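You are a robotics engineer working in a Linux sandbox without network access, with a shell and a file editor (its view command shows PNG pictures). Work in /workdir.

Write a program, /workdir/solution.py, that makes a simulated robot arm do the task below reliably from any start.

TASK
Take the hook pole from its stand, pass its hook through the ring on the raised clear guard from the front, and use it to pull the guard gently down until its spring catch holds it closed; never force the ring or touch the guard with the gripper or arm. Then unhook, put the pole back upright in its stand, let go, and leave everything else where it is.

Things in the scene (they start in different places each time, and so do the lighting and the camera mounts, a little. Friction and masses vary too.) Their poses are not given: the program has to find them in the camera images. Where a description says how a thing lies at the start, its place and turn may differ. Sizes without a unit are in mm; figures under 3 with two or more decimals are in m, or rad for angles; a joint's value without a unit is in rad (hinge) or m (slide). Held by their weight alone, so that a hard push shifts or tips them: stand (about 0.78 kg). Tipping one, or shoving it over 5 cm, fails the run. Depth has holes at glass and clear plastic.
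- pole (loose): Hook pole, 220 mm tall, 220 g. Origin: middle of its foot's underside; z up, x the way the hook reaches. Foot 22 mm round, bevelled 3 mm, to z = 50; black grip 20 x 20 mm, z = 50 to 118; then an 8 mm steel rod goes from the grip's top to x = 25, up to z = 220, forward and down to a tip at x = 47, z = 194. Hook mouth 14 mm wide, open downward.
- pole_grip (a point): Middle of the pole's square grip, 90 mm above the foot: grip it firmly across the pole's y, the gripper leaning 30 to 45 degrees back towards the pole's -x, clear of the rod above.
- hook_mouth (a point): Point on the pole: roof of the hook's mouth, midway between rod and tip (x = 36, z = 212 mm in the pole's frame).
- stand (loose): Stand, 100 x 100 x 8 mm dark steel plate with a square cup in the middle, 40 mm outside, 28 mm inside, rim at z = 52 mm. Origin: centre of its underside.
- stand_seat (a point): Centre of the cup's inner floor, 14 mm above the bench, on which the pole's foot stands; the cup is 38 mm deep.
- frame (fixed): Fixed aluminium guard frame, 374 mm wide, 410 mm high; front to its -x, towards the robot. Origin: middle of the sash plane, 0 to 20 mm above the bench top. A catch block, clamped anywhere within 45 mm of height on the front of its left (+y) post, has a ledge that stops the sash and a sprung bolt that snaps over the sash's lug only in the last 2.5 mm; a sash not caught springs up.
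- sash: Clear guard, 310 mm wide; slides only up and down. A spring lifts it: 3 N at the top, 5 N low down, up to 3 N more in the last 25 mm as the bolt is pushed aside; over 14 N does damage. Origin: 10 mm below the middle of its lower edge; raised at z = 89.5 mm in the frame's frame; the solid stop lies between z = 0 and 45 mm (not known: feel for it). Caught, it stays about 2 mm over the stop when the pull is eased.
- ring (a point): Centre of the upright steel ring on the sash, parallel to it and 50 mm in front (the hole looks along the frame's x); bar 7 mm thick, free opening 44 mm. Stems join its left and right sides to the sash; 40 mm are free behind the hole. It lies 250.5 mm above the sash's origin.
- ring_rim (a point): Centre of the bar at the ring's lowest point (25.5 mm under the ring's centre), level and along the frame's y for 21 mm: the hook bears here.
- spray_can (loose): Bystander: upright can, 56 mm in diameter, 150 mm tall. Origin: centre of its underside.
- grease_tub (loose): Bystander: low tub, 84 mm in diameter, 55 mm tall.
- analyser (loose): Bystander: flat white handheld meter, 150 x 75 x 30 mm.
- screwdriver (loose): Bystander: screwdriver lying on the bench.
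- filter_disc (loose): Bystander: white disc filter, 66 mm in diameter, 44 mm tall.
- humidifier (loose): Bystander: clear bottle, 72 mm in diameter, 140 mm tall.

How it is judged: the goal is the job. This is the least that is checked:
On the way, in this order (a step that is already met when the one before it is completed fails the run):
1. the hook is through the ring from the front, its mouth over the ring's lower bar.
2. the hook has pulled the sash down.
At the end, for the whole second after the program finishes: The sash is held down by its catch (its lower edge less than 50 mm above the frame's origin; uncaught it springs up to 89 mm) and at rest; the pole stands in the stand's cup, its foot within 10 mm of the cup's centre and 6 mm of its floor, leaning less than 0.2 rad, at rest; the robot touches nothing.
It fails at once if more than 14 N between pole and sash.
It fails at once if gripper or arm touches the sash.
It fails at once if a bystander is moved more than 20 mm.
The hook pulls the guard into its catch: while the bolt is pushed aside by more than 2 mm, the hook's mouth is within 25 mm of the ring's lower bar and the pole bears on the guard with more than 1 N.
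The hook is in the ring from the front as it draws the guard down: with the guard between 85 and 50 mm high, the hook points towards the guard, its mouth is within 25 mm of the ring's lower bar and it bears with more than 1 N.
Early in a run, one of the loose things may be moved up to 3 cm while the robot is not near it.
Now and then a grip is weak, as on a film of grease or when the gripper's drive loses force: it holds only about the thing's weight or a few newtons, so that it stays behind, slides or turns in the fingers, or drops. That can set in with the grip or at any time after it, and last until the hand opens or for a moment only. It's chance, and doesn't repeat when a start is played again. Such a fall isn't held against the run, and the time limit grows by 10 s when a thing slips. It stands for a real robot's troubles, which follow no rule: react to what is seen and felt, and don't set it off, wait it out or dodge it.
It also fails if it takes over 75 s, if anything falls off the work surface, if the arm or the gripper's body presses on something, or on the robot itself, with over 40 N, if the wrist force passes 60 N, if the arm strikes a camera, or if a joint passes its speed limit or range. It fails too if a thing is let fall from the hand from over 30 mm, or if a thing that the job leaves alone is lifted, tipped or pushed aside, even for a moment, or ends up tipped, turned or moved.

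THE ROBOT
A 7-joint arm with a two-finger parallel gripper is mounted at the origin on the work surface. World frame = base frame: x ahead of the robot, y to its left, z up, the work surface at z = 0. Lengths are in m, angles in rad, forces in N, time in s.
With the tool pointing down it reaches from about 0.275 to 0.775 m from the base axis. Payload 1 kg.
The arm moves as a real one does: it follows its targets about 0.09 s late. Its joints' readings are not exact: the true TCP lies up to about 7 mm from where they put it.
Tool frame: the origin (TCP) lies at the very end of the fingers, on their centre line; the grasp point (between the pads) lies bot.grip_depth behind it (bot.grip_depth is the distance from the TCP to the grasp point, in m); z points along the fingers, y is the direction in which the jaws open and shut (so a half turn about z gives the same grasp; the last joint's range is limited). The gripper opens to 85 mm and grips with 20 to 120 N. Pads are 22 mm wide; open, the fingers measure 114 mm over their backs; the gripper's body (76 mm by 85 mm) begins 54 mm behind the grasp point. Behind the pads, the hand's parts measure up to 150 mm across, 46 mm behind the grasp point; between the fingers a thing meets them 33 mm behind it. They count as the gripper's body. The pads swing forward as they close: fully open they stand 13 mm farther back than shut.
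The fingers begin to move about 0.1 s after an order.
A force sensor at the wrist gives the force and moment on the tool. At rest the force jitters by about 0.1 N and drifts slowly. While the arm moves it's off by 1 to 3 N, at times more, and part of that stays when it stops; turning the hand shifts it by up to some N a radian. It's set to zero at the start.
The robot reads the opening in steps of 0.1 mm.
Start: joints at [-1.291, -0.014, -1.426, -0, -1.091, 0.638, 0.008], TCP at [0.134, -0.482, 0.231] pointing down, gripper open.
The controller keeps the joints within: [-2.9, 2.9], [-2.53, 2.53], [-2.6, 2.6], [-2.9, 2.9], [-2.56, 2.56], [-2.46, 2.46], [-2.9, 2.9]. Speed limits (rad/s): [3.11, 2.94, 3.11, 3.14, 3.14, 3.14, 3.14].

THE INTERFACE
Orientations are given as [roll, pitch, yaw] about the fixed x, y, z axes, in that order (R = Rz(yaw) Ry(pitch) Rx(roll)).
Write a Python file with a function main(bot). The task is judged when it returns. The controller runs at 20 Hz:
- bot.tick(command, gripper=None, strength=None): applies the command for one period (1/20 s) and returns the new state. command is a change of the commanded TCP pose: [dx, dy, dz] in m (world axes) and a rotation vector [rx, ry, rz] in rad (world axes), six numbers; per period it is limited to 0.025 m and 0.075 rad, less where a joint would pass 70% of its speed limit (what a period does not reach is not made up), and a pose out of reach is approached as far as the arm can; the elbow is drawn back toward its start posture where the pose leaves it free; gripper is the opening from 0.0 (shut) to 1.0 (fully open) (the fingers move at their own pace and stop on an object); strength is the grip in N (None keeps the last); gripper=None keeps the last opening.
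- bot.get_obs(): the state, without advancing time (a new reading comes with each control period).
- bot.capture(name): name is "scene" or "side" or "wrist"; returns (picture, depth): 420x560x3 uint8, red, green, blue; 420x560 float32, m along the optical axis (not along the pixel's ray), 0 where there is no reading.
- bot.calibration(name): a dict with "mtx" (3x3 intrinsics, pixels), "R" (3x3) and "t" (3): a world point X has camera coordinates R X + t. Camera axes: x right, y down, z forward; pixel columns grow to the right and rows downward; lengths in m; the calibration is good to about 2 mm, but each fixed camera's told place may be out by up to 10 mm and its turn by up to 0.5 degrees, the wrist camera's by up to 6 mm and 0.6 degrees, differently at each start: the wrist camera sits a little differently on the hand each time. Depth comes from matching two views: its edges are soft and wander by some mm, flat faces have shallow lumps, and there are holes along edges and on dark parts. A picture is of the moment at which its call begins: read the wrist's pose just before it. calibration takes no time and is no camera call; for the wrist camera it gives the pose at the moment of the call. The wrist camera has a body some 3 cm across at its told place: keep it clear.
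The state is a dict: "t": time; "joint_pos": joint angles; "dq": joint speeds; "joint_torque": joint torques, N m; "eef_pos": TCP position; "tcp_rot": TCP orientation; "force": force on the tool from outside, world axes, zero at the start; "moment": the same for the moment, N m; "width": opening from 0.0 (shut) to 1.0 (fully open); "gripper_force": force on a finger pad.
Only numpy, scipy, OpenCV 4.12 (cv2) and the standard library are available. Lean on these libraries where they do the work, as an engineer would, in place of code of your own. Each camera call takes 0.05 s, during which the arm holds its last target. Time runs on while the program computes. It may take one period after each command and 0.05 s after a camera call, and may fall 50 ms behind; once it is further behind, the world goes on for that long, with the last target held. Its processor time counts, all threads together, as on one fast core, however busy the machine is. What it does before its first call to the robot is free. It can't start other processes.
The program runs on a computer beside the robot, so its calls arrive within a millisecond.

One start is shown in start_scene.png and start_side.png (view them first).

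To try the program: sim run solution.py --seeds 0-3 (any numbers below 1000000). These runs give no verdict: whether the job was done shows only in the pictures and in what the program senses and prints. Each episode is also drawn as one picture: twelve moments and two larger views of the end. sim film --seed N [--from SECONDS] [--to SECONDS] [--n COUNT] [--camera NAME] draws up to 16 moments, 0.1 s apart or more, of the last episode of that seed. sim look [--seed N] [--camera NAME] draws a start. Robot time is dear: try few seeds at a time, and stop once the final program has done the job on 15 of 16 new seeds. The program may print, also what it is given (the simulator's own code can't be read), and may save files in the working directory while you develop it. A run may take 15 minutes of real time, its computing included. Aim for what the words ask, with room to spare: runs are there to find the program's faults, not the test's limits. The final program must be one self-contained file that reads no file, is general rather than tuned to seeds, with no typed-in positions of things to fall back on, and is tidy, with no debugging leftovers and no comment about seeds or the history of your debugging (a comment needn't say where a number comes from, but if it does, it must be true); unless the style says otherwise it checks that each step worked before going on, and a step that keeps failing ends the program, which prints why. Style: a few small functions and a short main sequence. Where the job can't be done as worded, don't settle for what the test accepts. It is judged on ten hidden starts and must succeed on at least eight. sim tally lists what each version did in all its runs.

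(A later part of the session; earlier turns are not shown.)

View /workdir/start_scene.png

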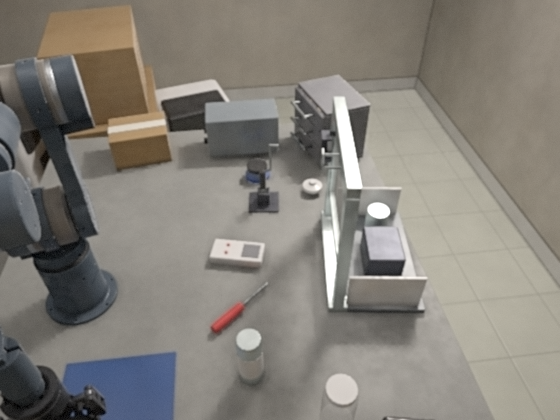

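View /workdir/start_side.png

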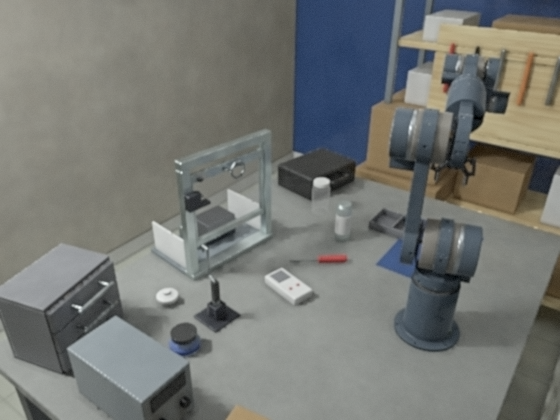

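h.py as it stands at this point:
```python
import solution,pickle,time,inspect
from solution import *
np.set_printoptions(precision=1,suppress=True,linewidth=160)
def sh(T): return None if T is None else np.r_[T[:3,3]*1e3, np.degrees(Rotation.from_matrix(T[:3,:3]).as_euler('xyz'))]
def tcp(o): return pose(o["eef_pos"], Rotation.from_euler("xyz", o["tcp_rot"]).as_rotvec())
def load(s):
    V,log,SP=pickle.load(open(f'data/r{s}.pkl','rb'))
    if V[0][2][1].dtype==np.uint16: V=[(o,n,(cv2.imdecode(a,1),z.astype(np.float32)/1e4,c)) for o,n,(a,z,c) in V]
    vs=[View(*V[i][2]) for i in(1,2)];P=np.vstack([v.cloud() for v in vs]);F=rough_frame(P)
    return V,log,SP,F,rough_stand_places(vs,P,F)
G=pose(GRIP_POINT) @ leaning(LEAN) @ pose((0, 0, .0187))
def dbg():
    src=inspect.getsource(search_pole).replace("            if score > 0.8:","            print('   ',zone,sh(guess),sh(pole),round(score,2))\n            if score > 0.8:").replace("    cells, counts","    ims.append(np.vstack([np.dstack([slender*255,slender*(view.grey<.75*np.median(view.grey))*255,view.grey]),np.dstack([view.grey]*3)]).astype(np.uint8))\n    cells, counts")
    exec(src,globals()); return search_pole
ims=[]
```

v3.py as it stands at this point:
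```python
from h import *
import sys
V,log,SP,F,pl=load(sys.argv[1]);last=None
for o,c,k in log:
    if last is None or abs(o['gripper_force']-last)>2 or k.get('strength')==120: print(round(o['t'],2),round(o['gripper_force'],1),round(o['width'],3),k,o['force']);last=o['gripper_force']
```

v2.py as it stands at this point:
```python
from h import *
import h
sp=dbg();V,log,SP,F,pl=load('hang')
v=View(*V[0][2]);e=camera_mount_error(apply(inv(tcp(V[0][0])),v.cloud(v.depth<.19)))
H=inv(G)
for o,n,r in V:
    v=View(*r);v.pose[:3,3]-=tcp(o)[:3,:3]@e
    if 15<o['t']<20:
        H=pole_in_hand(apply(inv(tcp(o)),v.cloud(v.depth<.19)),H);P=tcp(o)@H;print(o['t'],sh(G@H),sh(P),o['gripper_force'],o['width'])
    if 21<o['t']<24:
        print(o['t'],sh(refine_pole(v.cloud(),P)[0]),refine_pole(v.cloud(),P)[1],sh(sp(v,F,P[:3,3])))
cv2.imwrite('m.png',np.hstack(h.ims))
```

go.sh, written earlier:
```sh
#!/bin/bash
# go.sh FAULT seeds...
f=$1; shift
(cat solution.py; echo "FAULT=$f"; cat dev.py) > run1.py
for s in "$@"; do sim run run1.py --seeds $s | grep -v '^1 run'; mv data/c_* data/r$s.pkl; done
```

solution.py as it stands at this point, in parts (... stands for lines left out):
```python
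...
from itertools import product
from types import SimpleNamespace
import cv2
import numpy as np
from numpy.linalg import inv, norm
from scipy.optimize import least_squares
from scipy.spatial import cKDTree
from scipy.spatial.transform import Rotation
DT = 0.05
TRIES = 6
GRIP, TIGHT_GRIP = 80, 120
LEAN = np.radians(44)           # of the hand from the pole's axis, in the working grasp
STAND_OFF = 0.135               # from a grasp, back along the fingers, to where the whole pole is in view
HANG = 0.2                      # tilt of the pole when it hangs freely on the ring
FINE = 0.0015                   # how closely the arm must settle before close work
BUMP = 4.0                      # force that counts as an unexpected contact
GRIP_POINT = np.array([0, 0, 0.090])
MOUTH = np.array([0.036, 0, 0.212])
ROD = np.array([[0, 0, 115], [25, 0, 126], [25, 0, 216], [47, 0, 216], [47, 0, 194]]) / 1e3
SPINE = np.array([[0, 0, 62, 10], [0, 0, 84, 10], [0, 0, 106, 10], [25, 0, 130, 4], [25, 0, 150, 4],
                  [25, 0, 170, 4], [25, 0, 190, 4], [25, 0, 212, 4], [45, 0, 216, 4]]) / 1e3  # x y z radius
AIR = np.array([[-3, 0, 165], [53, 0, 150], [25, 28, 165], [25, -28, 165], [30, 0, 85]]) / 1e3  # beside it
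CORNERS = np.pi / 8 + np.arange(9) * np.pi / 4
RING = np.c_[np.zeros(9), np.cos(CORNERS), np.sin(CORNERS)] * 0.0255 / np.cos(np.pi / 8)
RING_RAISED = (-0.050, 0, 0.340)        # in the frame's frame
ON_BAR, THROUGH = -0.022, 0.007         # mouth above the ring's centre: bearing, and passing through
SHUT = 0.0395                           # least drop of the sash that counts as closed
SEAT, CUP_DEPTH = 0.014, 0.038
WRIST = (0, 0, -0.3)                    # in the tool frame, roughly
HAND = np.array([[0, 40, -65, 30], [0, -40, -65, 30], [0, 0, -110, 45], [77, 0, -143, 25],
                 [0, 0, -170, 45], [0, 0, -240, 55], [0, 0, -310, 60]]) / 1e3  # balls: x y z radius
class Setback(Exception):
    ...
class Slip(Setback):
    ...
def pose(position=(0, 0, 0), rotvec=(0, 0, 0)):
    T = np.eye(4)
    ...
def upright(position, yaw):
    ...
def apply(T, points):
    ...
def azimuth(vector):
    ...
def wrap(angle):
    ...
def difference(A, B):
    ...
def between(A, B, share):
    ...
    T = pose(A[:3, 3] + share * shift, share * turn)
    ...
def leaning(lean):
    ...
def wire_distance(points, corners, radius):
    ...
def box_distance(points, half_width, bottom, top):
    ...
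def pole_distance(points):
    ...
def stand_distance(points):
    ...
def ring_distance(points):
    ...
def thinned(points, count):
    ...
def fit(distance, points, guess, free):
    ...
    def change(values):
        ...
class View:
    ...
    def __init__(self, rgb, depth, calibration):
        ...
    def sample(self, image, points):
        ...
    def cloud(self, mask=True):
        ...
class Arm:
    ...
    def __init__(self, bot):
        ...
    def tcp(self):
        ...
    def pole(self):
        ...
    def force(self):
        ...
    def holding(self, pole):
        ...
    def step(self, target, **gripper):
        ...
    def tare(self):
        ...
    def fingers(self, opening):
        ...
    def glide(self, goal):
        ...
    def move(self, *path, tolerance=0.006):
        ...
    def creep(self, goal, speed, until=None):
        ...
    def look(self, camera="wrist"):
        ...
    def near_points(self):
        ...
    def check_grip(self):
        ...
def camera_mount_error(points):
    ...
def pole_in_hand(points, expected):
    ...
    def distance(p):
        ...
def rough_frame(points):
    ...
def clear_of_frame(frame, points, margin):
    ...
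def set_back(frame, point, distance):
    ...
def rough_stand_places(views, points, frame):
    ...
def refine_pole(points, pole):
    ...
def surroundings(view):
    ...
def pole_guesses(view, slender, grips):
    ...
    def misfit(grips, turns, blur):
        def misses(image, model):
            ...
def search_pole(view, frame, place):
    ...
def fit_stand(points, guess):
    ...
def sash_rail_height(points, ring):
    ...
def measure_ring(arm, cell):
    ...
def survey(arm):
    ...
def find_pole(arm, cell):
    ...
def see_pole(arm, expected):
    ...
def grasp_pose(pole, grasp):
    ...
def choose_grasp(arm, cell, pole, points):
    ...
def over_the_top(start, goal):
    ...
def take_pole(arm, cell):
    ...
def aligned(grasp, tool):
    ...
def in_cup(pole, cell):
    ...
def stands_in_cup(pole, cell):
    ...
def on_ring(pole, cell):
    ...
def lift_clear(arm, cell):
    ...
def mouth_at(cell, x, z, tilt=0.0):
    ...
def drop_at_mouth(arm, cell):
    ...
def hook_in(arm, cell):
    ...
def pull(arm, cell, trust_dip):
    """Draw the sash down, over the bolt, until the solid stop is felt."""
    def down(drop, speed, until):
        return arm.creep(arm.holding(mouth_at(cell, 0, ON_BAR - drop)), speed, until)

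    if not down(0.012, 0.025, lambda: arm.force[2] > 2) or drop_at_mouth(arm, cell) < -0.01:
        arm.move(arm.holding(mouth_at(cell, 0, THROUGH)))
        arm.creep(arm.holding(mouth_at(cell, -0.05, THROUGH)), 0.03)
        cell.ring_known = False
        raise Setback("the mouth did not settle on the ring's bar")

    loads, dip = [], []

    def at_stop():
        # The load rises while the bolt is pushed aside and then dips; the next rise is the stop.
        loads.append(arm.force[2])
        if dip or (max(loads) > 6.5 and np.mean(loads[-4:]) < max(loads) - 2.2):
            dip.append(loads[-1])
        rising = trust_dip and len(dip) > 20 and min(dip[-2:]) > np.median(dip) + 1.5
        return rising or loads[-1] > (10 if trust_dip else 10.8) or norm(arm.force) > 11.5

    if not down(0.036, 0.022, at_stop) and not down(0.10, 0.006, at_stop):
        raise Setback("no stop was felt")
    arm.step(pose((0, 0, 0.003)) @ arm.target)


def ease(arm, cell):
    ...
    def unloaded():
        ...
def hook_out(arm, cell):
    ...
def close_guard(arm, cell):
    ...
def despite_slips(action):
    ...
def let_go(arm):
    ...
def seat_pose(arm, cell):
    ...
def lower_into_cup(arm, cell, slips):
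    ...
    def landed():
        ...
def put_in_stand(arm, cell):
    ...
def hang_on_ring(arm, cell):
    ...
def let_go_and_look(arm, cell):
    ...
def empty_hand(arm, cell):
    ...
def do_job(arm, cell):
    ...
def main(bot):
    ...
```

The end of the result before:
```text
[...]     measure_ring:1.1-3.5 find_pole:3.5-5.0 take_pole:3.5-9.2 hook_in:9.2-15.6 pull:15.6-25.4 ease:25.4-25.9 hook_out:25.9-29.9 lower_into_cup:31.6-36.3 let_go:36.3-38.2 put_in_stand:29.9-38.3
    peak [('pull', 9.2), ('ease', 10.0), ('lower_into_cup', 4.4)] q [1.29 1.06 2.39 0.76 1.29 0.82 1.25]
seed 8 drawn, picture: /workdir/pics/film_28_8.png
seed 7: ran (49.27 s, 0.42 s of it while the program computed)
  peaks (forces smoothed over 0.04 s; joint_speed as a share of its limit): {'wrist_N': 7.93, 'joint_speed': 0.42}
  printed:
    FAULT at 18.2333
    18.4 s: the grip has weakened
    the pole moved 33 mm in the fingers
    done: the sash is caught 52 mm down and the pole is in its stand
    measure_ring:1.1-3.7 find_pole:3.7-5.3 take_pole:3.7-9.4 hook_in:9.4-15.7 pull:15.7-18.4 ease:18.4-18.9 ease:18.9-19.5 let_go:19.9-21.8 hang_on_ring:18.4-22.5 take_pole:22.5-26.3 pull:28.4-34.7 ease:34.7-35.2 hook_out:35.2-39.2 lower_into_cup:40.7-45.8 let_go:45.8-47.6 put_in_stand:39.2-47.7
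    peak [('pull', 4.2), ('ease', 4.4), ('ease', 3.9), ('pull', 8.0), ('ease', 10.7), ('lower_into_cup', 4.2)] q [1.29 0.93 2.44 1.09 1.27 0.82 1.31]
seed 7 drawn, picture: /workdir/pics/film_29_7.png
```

```bash
cd /workdir; cat > v3.py <<'E'
from h import *
import sys
V,log,SP,F,pl=load(sys.argv[1]);_,a,b,z=[x for x in SP if x[0]==sys.argv[2]][-1]
c0=np.zeros(3);p0=None
for o,c,k in log:
    if a-float(sys.argv[3])<o['t']<b+float(sys.argv[4]):
        if p0 is None:p0=o['eef_pos']
        else:c0+=c[:3]
        print(round(o['t'],2),c0*1e3,(o['eef_pos']-p0)*1e3,o['force']-z,(o['dq']*1e3).round())
E
python3 v3.py 5 ease 0.6 0.3;echo; python3 v3.py 7 ease 0.6 0.3; sim film --seed 7 --from 18 --to 29 --n 12 --camera side
```

```text
25.44 [0. 0. 0.] [0. 0. 0.] [ 0.3 -0.   4. ] [  1.   7.  -7. -11.   7.  -6.  11.]
25.49 [ 0.   0.  -0.3] [ 0.  -0.  -0.3] [0.3 0.1 4.2] [  1.   8.  -7. -10.   9.  -4.  12.]
25.54 [ 0.   0.  -0.6] [ 0.   0.  -0.6] [-0.1  0.2  4.3] [  1.   8.  -7. -10.   9.  -6.  13.]
25.59 [ 0.   0.  -0.9] [ 0.   0.  -0.9] [-0.2  0.1  4. ] [  1.   8.  -6. -10.   9.  -5.  13.]
25.64 [ 0.   0.  -1.2] [ 0.   0.  -1.2] [0.5 0.1 4.2] [  2.   8.  -7. -10.   8.  -5.  12.]
25.74 [ 0.   0.  -1.5] [ 0.   0.  -1.7] [0.2 0.1 5. ] [ 0.  4. -3. -6.  7. -5. 11.]
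25.79 [ 0.   0.  -1.8] [ 0.1  0.  -1.7] [ 0.1 -0.3  5. ] [ 0.  4. -3. -9.  8. -3. 10.]
25.84 [ 0.   0.  -2.1] [ 0.3  0.  -1.7] [ 0.  -0.2  5.4] [  0.   5.  -3. -12.   9.  -7.  13.]
25.89 [ 0.   0.  -2.4] [ 0.4  0.1 -1.8] [-0.5 -0.4  6.1] [  1.   6.  -5. -13.  11.  -9.  15.]
25.94 [ 0.   0.  -2.7] [ 0.6  0.1 -1.9] [-0.7 -0.8  7. ] [  0.   6.  -4. -13.  11.  -9.  14.]
25.99 [ 0.  0. -3.] [ 0.7  0.2 -1.9] [-0.7 -1.   7.9] [  0.   7.  -5. -12.  13.  -9.  15.]
26.04 [0. 0. 0.] [ 0.8  0.2 -2. ] [-1.  -1.   8.1] [ 0. -2.  0. -0. -2.  1. -0.]
26.09 [0.  0.  0.9] [ 0.8  0.2 -2. ] [-1.2 -1.2  8.1] [  0.   1.  -0.   1.   0.   2. -48.]
26.14 [0.  0.  1.8] [ 0.9  0.2 -2. ] [-0.5 -1.7  8.6] [  0.   1.  -0.   0.   0.   0. -43.]
26.19 [0.  0.  2.7] [ 0.8  0.2 -2. ] [ 0.  -1.8  9.3] [  0.  -0.   0.  14.   0.  -2. -42.]
26.24 [0.  0.  3.6] [ 0.8  0.5 -2.1] [ 1.5 -2.3 11.5] [ -0.  -4.   2.  27.  -5.  -0. -31.]
26.29 [0.  0.  4.5] [ 0.5  0.7 -2. ] [ 0.9 -1.4  9.2] [  0. -12.  10.  38. -31.   1. -46.]
26.34 [0.  0.  5.4] [ 0.1  0.7 -1.8] [ 1.8 -0.6  8. ] [ -0. -17.  14.  38. -29.  28. -45.]
26.39 [0.  0.  6.3] [-0.4  0.7 -1.7] [ 1.7 -0.1  5.6] [  0. -18.  13.  36. -31.  35. -45.]
26.44 [0.  0.  7.2] [-1.   0.5 -1.5] [1.7 0.5 3.3] [  0. -25.  19.  51. -45.  47. -50.]
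26.54 [0.  0.  8.1] [-1.8  0.4  0.1] [1.1 0.2 3.1] [ -1. -37.  33.  34. -27.  22. -21.]
26.59 [0. 0. 9.] [-1.8  0.4  1.7] [ 0.7  0.6 -0.8] [  0. -39.  35.  40. -47.  56. -35.]
26.64 [ 0.   0.  10.1] [-2.1  0.3  2.8] [ 0.2  0.2 -1.1] [ -1. -41.  33.  44. -39.  33. -41.]
26.69 [ 0.   0.  11.3] [-1.9  0.5  4.5] [-0.  -0.1 -0.8] [ -1. -45.  38.  43. -25.  18. -46.]
26.74 [ 0.   0.  12.5] [-1.5  0.9  6.6] [ 0.1 -0.3 -0.6] [ -1. -46.  46.  42. -26.  23. -48.]
26.79 [ 0.   0.  13.7] [-1.1  1.1  8.8] [-1.   0.1 -0.4] [ -9. -46.  45.  40. -27.  26. -47.]
26.84 [ 0.   0.  14.9] [-0.7  1.  10.9] [ 0.5  0.1 -0.3] [-13. -42.  43.  40. -29.  26. -46.]

34.18 [0. 0. 0.] [0. 0. 0.] [-0.2  0.1  4.1] [  0.   6.  -8. -11.   8.  -6.  11.]
34.23 [ 0.   0.  -0.3] [ 0.  -0.  -0.3] [-0.1  0.1  4.2] [  1.   6.  -8. -11.  10.  -5.  13.]
34.28 [ 0.   0.  -0.6] [ 0.   0.  -0.6] [-0.2  0.1  3.9] [  1.   7.  -8. -10.   9.  -6.  14.]
34.33 [ 0.   0.  -0.9] [ 0.   0.  -0.9] [-0.2  0.2  3.7] [  0.   7.  -9. -10.   8.  -5.  13.]
34.38 [ 0.   0.  -1.2] [ 0.  -0.  -1.2] [-0.1  0.1  3.8] [  1.   8.  -9. -11.   9.  -4.  12.]
34.48 [ 0.   0.  -1.5] [ 0.   0.  -1.6] [-0.1  0.2  4.2] [ 0.  3. -2. -7.  7. -6. 12.]
34.53 [ 0.   0.  -1.8] [ 0.1  0.1 -1.7] [-0.2 -0.2  4.4] [ 0.  4. -3. -9.  7. -3. 10.]
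34.58 [ 0.   0.  -2.1] [ 0.2  0.1 -1.7] [-0.3  0.1  5.2] [  1.   4.  -4. -11.   9.  -6.  13.]
34.63 [ 0.   0.  -2.4] [ 0.4  0.1 -1.8] [-0.5 -0.3  6. ] [  1.   6.  -5. -12.   9.  -8.  14.]
34.68 [ 0.   0.  -2.7] [ 0.5  0.2 -1.9] [-0.7 -0.6  7. ] [  0.   6.  -5. -14.  10.  -8.  15.]
34.73 [0.  0.  0.3] [ 0.6  0.2 -1.9] [-0.8 -0.6  7.3] [-0. -2. -0. -0.  0.  2.  1.]
34.78 [0.  0.  1.2] [ 0.6  0.2 -1.9] [-1.  -0.9  7.4] [ -1.   0.  -0.   0.  -0.  -1. -65.]
34.83 [0.  0.  2.1] [ 0.6  0.2 -1.9] [-0.7 -1.3  7.4] [  0.  -1.  -1.  -0.  -0.  -1. -53.]
34.88 [0. 0. 3.] [ 0.6  0.4 -2. ] [ 0.5 -1.5  9.3] [  0.  -0.   1.  24.   1.  -3. -49.]
34.93 [0.  0.  3.9] [ 0.5  0.6 -2. ] [ 0.8 -1.7 10.5] [ -0.   0.  12.  29. -18.   0. -55.]
34.98 [0.  0.  4.8] [ 0.3  0.8 -1.9] [ 0.5 -0.9  8.4] [  0.  -7.  17.  39. -30.   9. -43.]
35.03 [0.  0.  5.7] [-0.1  0.7 -1.8] [ 1.4 -0.5  6.6] [ -0. -13.  18.  38. -27.  30. -44.]
35.08 [0.  0.  6.6] [-0.7  0.6 -1.6] [1.2 0.2 4.8] [  0. -20.  20.  47. -40.  43. -49.]
35.13 [0.  0.  7.5] [-1.5  0.3 -1.3] [0.9 0.  3.2] [  0. -31.  29.  60. -51.  52. -38.]
35.23 [0.  0.  8.4] [-1.6  0.4  1.4] [0.1 0.  0.1] [  2. -35.  32.  28. -28.  29. -39.]
35.28 [0.  0.  9.6] [-1.8  0.3  2.6] [-0.4 -0.5 -0.3] [ -0. -34.  31.  38. -34.  34. -38.]
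35.33 [ 0.   0.  10.8] [-1.8  0.3  4. ] [ 0.2  0.1 -0.5] [ -0. -38.  38.  43. -28.  21. -46.]
35.38 [ 0.  0. 12.] [-1.5  0.7  5.9] [ 0.5 -0.2 -0.2] [  0. -42.  45.  42. -25.  22. -49.]
35.43 [ 0.   0.  13.2] [-1.2  1.   8. ] [-0.1 -0.3 -0.5] [ -1. -41.  50.  41. -25.  24. -49.]
35.48 [ 0.   0.  14.4] [-0.8  1.1 10.2] [ 0.1 -0.  -0.7] [ -8. -39.  49.  39. -27.  24. -49.]
picture: /workdir/pics/part_0_7.png
```

View /workdir/pics/part_0_7.png

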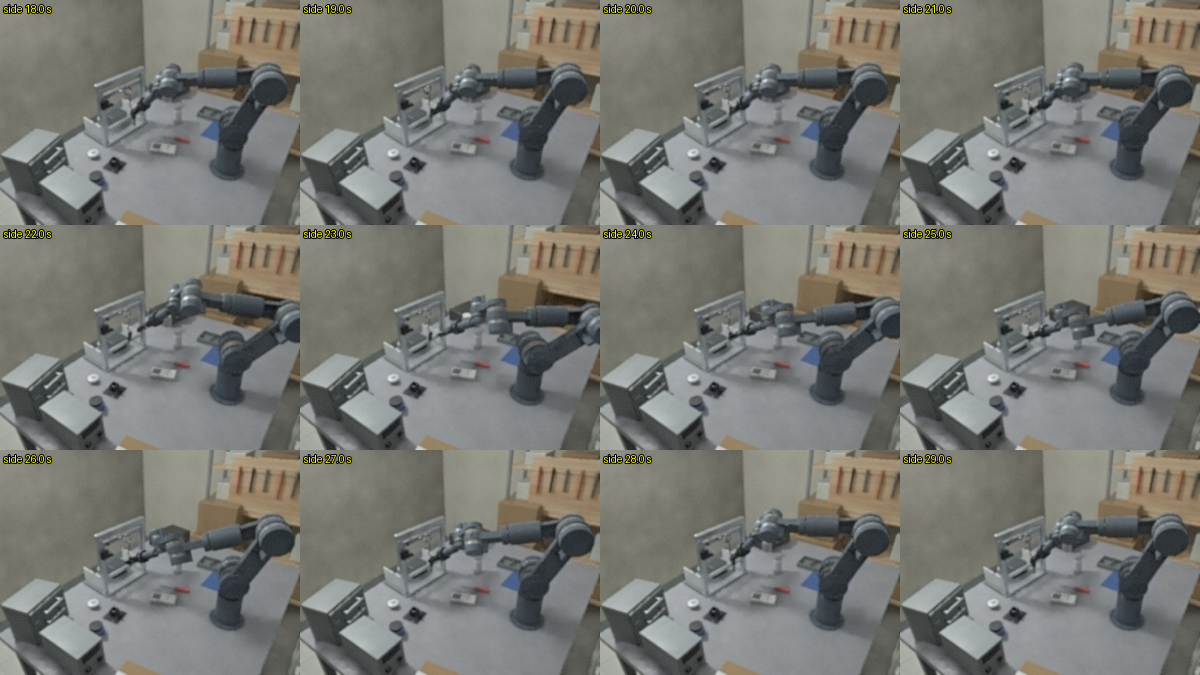

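```bash
cd /workdir; cat > v2.py <<'E'
from h import *
V,log,SP,F,pl=load(7);print(sh(F))
v=View(*V[0][2]);e=camera_mount_error(apply(inv(tcp(V[0][0])),v.cloud(v.depth<.19)))
P=None
for o,n,r in V:
    v=View(*r);v.pose[:3,3]-=tcp(o)[:3,:3]@e
    if 21.7<o['t']<25:
        if P is None: P=tcp(o)@pose((0,0,.135))@inv(G)
        P,s=refine_pole(v.cloud(),P);print(round(o['t'],2),sh(inv(F)@P),s)
E
python3 v2.py; sed -i 's/pose((0, 0, 0.003)) @ arm.target/pose((0, 0, 0.008)) @ arm.target/' solution.py; ./go.sh "('take_pole',2.6,0.5,0.35)" 5;  ./go.sh "('hook_out',0.8,0.5,0.35)" 0
```

```text
[675.5  61.1  10.    0.    0.   -5.7]
21.78 [-25.4  -4.1 111.7  -0.2 -14.8  -1.8] 0.8919753086419753
22.48 [-25.7  -4.  111.4  -0.6 -14.8   1.5] 0.9057142857142857
22.53 [-24.2  -4.2 111.6  -0.4 -15.2  -0.1] 0.9111747851002865
23.33 [-22.   -3.8 111.3  -0.4 -15.8  -0.3] 0.9080118694362018
23.38 [-21.2  -3.3 111.6  -0.5 -16.1   1.2] 0.9233038348082596
seed 5: ran (57.78 s, 2.23 s of it while the program computed)
  peaks (forces smoothed over 0.04 s; joint_speed as a share of its limit): {'wrist_N': 6.04, 'joint_speed': 0.72}
  printed:
    FAULT at 12.275
    12.4 s: the grip has weakened
    13.0 s: the pole has left the fingers
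    20.1 s: the pole is not where it was seen
    26.0 s: the pole is not where it was seen
    31.6 s: the pole is not where it was seen
    the pole moved 5 mm in the fingers
    56.3 s: the pole does not stand properly in the cup
    giving up: too many setbacks
    measure_ring:1.1-3.6 find_pole:3.6-5.5 take_pole:3.6-9.7 hook_in:9.7-12.4 put_in_stand:12.4-13.0 let_go:13.0-15.1 find_pole:15.1-16.0 take_pole:15.1-20.1 find_pole:20.1-22.2 take_pole:20.1-26.0 find_pole:26.0-27.9 take_pole:26.0-31.6 find_pole:31.6-33.7 take_pole:31.6-41.1 lower_into_cup:49.3-54.5 let_go:54.5-56.3 put_in_stand:41.1-56.3
    peak [('lower_into_cup', 2.2)] q [1.89 1.28 2.52 1.1  2.02 0.97 2.39]
seed 5 drawn, picture: /workdir/pics/film_30_5.png
seed 0: ran (52.88 s, 0.53 s of it while the program computed)
  peaks (forces smoothed over 0.04 s; joint_speed as a share of its limit): {'wrist_N': 19.17, 'joint_speed': 0.63}
  printed:
    FAULT at 30.9583
    the grip has weakened
    31.7 s: the pole has left the fingers
    the pole moved 7 mm in the fingers
    48.1 s: the stand is not recognised
    48.9 s: the stand is not recognised
    49.7 s: the stand is not recognised
    50.5 s: the stand is not recognised
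    51.4 s: the stand is not recognised
    giving up: too many setbacks
    measure_ring:1.1-3.1 find_pole:3.1-5.3 take_pole:3.1-9.6 hook_in:9.6-16.5 pull:16.5-25.9 ease:25.9-26.2 hook_out:26.2-30.2 put_in_stand:30.2-31.7 let_go:31.7-33.9 find_pole:33.9-34.9 take_pole:33.9-40.8 put_in_stand:40.8-48.1 put_in_stand:48.1-48.9 put_in_stand:48.9-49.7 put_in_stand:49.7-50.5 put_in_stand:50.5-51.4
    peak [('pull', 8.6), ('ease', 7.5)] q [1.73 1.17 2.49 1.09 1.67 0.94 2.21]
seed 0 drawn, picture: /workdir/pics/film_31_0.png
```

View /workdir/pics/film_30_5.png

View /workdir/pics/film_31_0.png

```bash
cd /workdir; cp data/r5.pkl data/rdrop5.pkl; cp data/r0.pkl data/rdrop0.pkl; cat > v2.py <<'E'
from h import *
out=[]
for s,ts in (('drop5',(15.5,20,34,39,41.2,49.4)),('drop0',(34.2,38,40.7,42,44,48))):
  V,log,SP,F,pl=load(s);print(sh(F),[round(o['t'],1) for o,n,r in V if o['t']>12 and (s=='drop5' or o['t']>30)])
  v=View(*V[0][2]);e=camera_mount_error(apply(inv(tcp(V[0][0])),v.cloud(v.depth<.19)))
  for t in ts:
    o,n,r=min(V,key=lambda x:abs(x[0]['t']-t));v=View(*r);v.pose[:3,3]-=tcp(o)[:3,:3]@e
    im=r[0][...,::-1].copy();cv2.putText(im,'%.1f'%o['t'],(5,20),0,.7,(0,255,255),2);out.append(im)
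    if t==ts[0]: P=search_pole(v,F,tcp(o)[:3,3]);print(sh(P),refine_pole(v.cloud(),P)[1])
    if t==ts[1]: q=refine_pole(v.cloud(),P);print(sh(q[0]),q[1],sh(tcp(o)))
cv2.imwrite('m.png',np.vstack([np.hstack(out[i:i+3]) for i in range(0,12,3)]))
E
python3 v2.py
```

View /workdir/m.png

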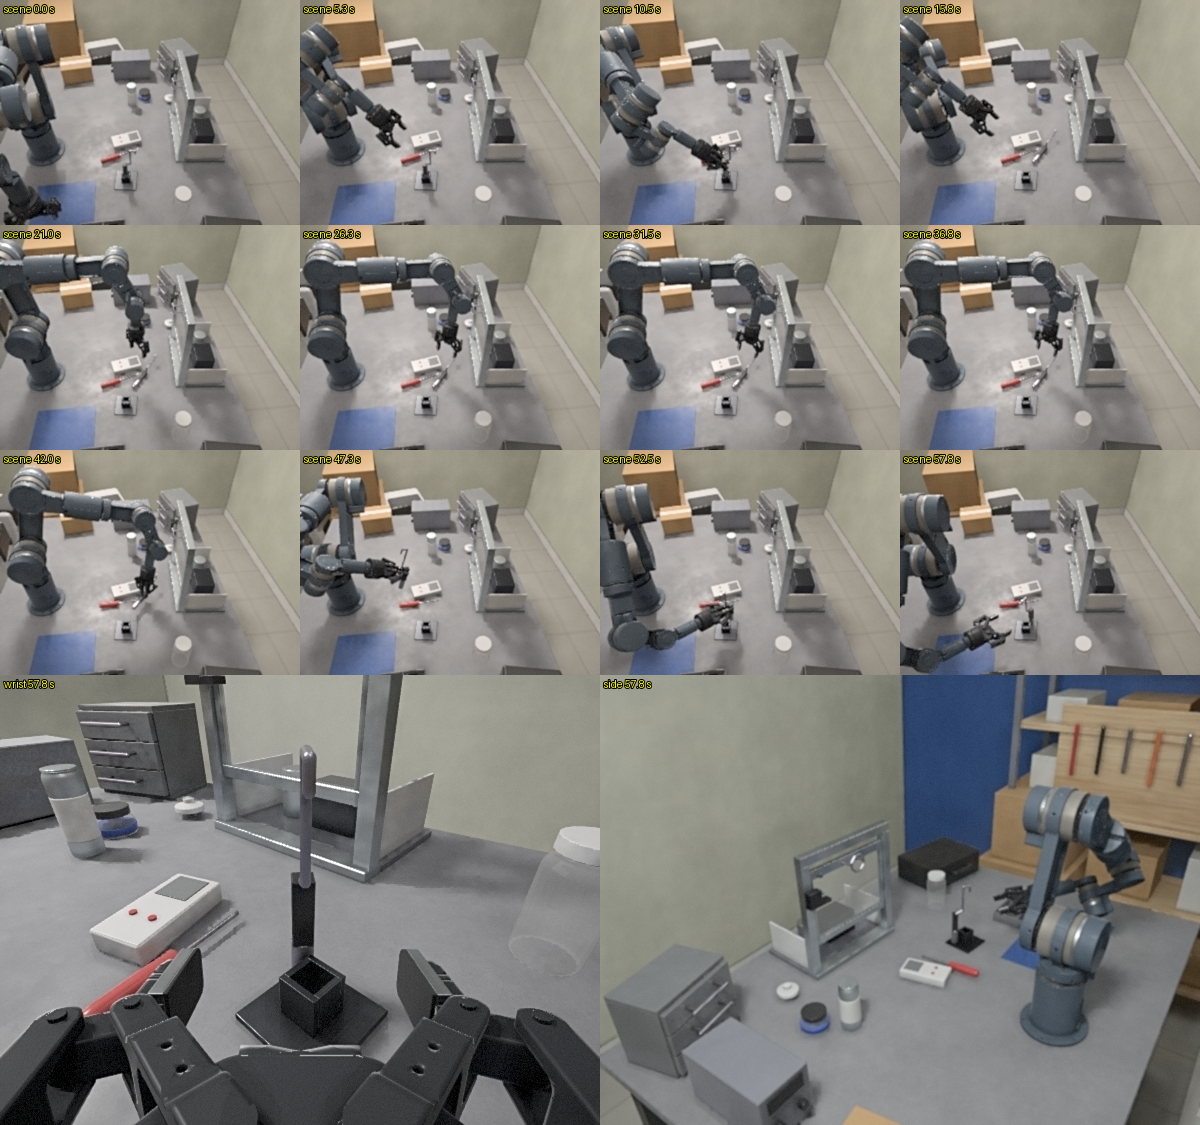

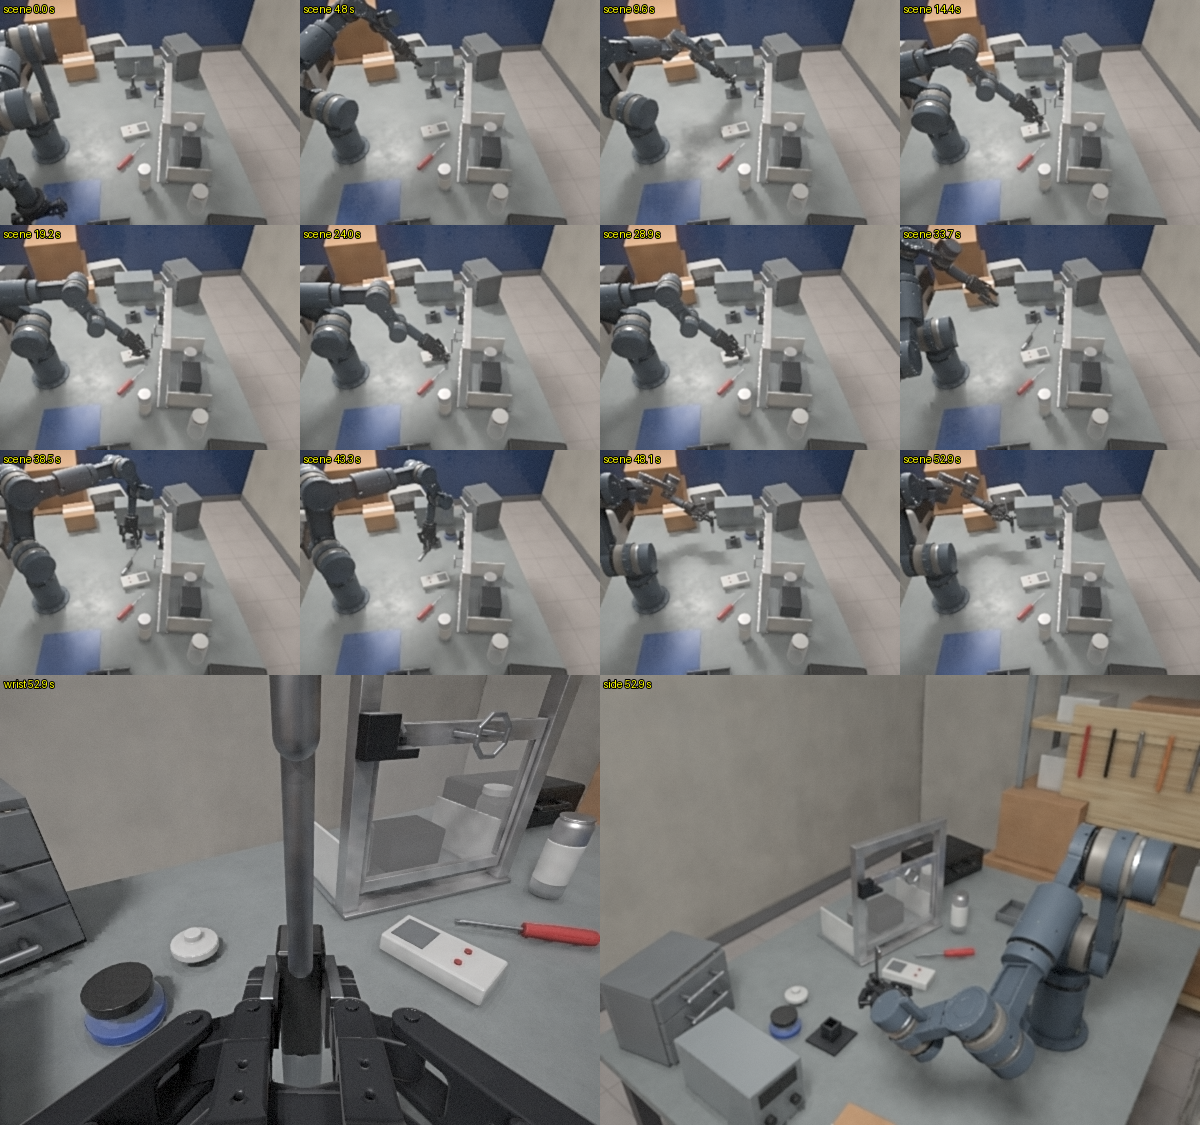

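```text
[682.7  43.1  10.    0.    0.   -4.6] [16.0, 19.8, 19.9, 20.0, 20.1, 22.2, 25.7, 25.9, 26.0, 27.9, 31.3, 31.4, 31.5, 31.6, 33.7, 37.0, 37.1, 37.2, 37.3, 41.1, 41.6, 42.1, 42.5, 43.0, 43.2, 49.3, 50.6, 51.3, 51.7, 52.4, 52.9, 53.4, 53.9, 54.3, 56.3, 56.3]
[ 442.4 -129.6   15.3 -161.7  -88.1   33.1] 0.6440677966101694
[ 448.3 -119.9   13.2  100.   -87.9  131.1] 0.6696428571428571 [ 519.   -36.   139.1 -177.7   16.3   52.2]
[575.9 -76.1  10.    0.    0.  -11. ] [30.2, 34.9, 38.1, 38.2, 40.8, 41.3, 41.8, 42.2, 42.7, 42.9, 48.1, 48.9, 49.7, 50.5, 51.4]
[ 374.6  126.5   15.2 -148.2  -89.5   29.1] 0.5485714285714285
[ 377.1  131.7   14.1 -113.1  -89.1   -6.9] 0.6189111747851003 [429.4 232.3 137.2 178.2  16.1  60.5]
```

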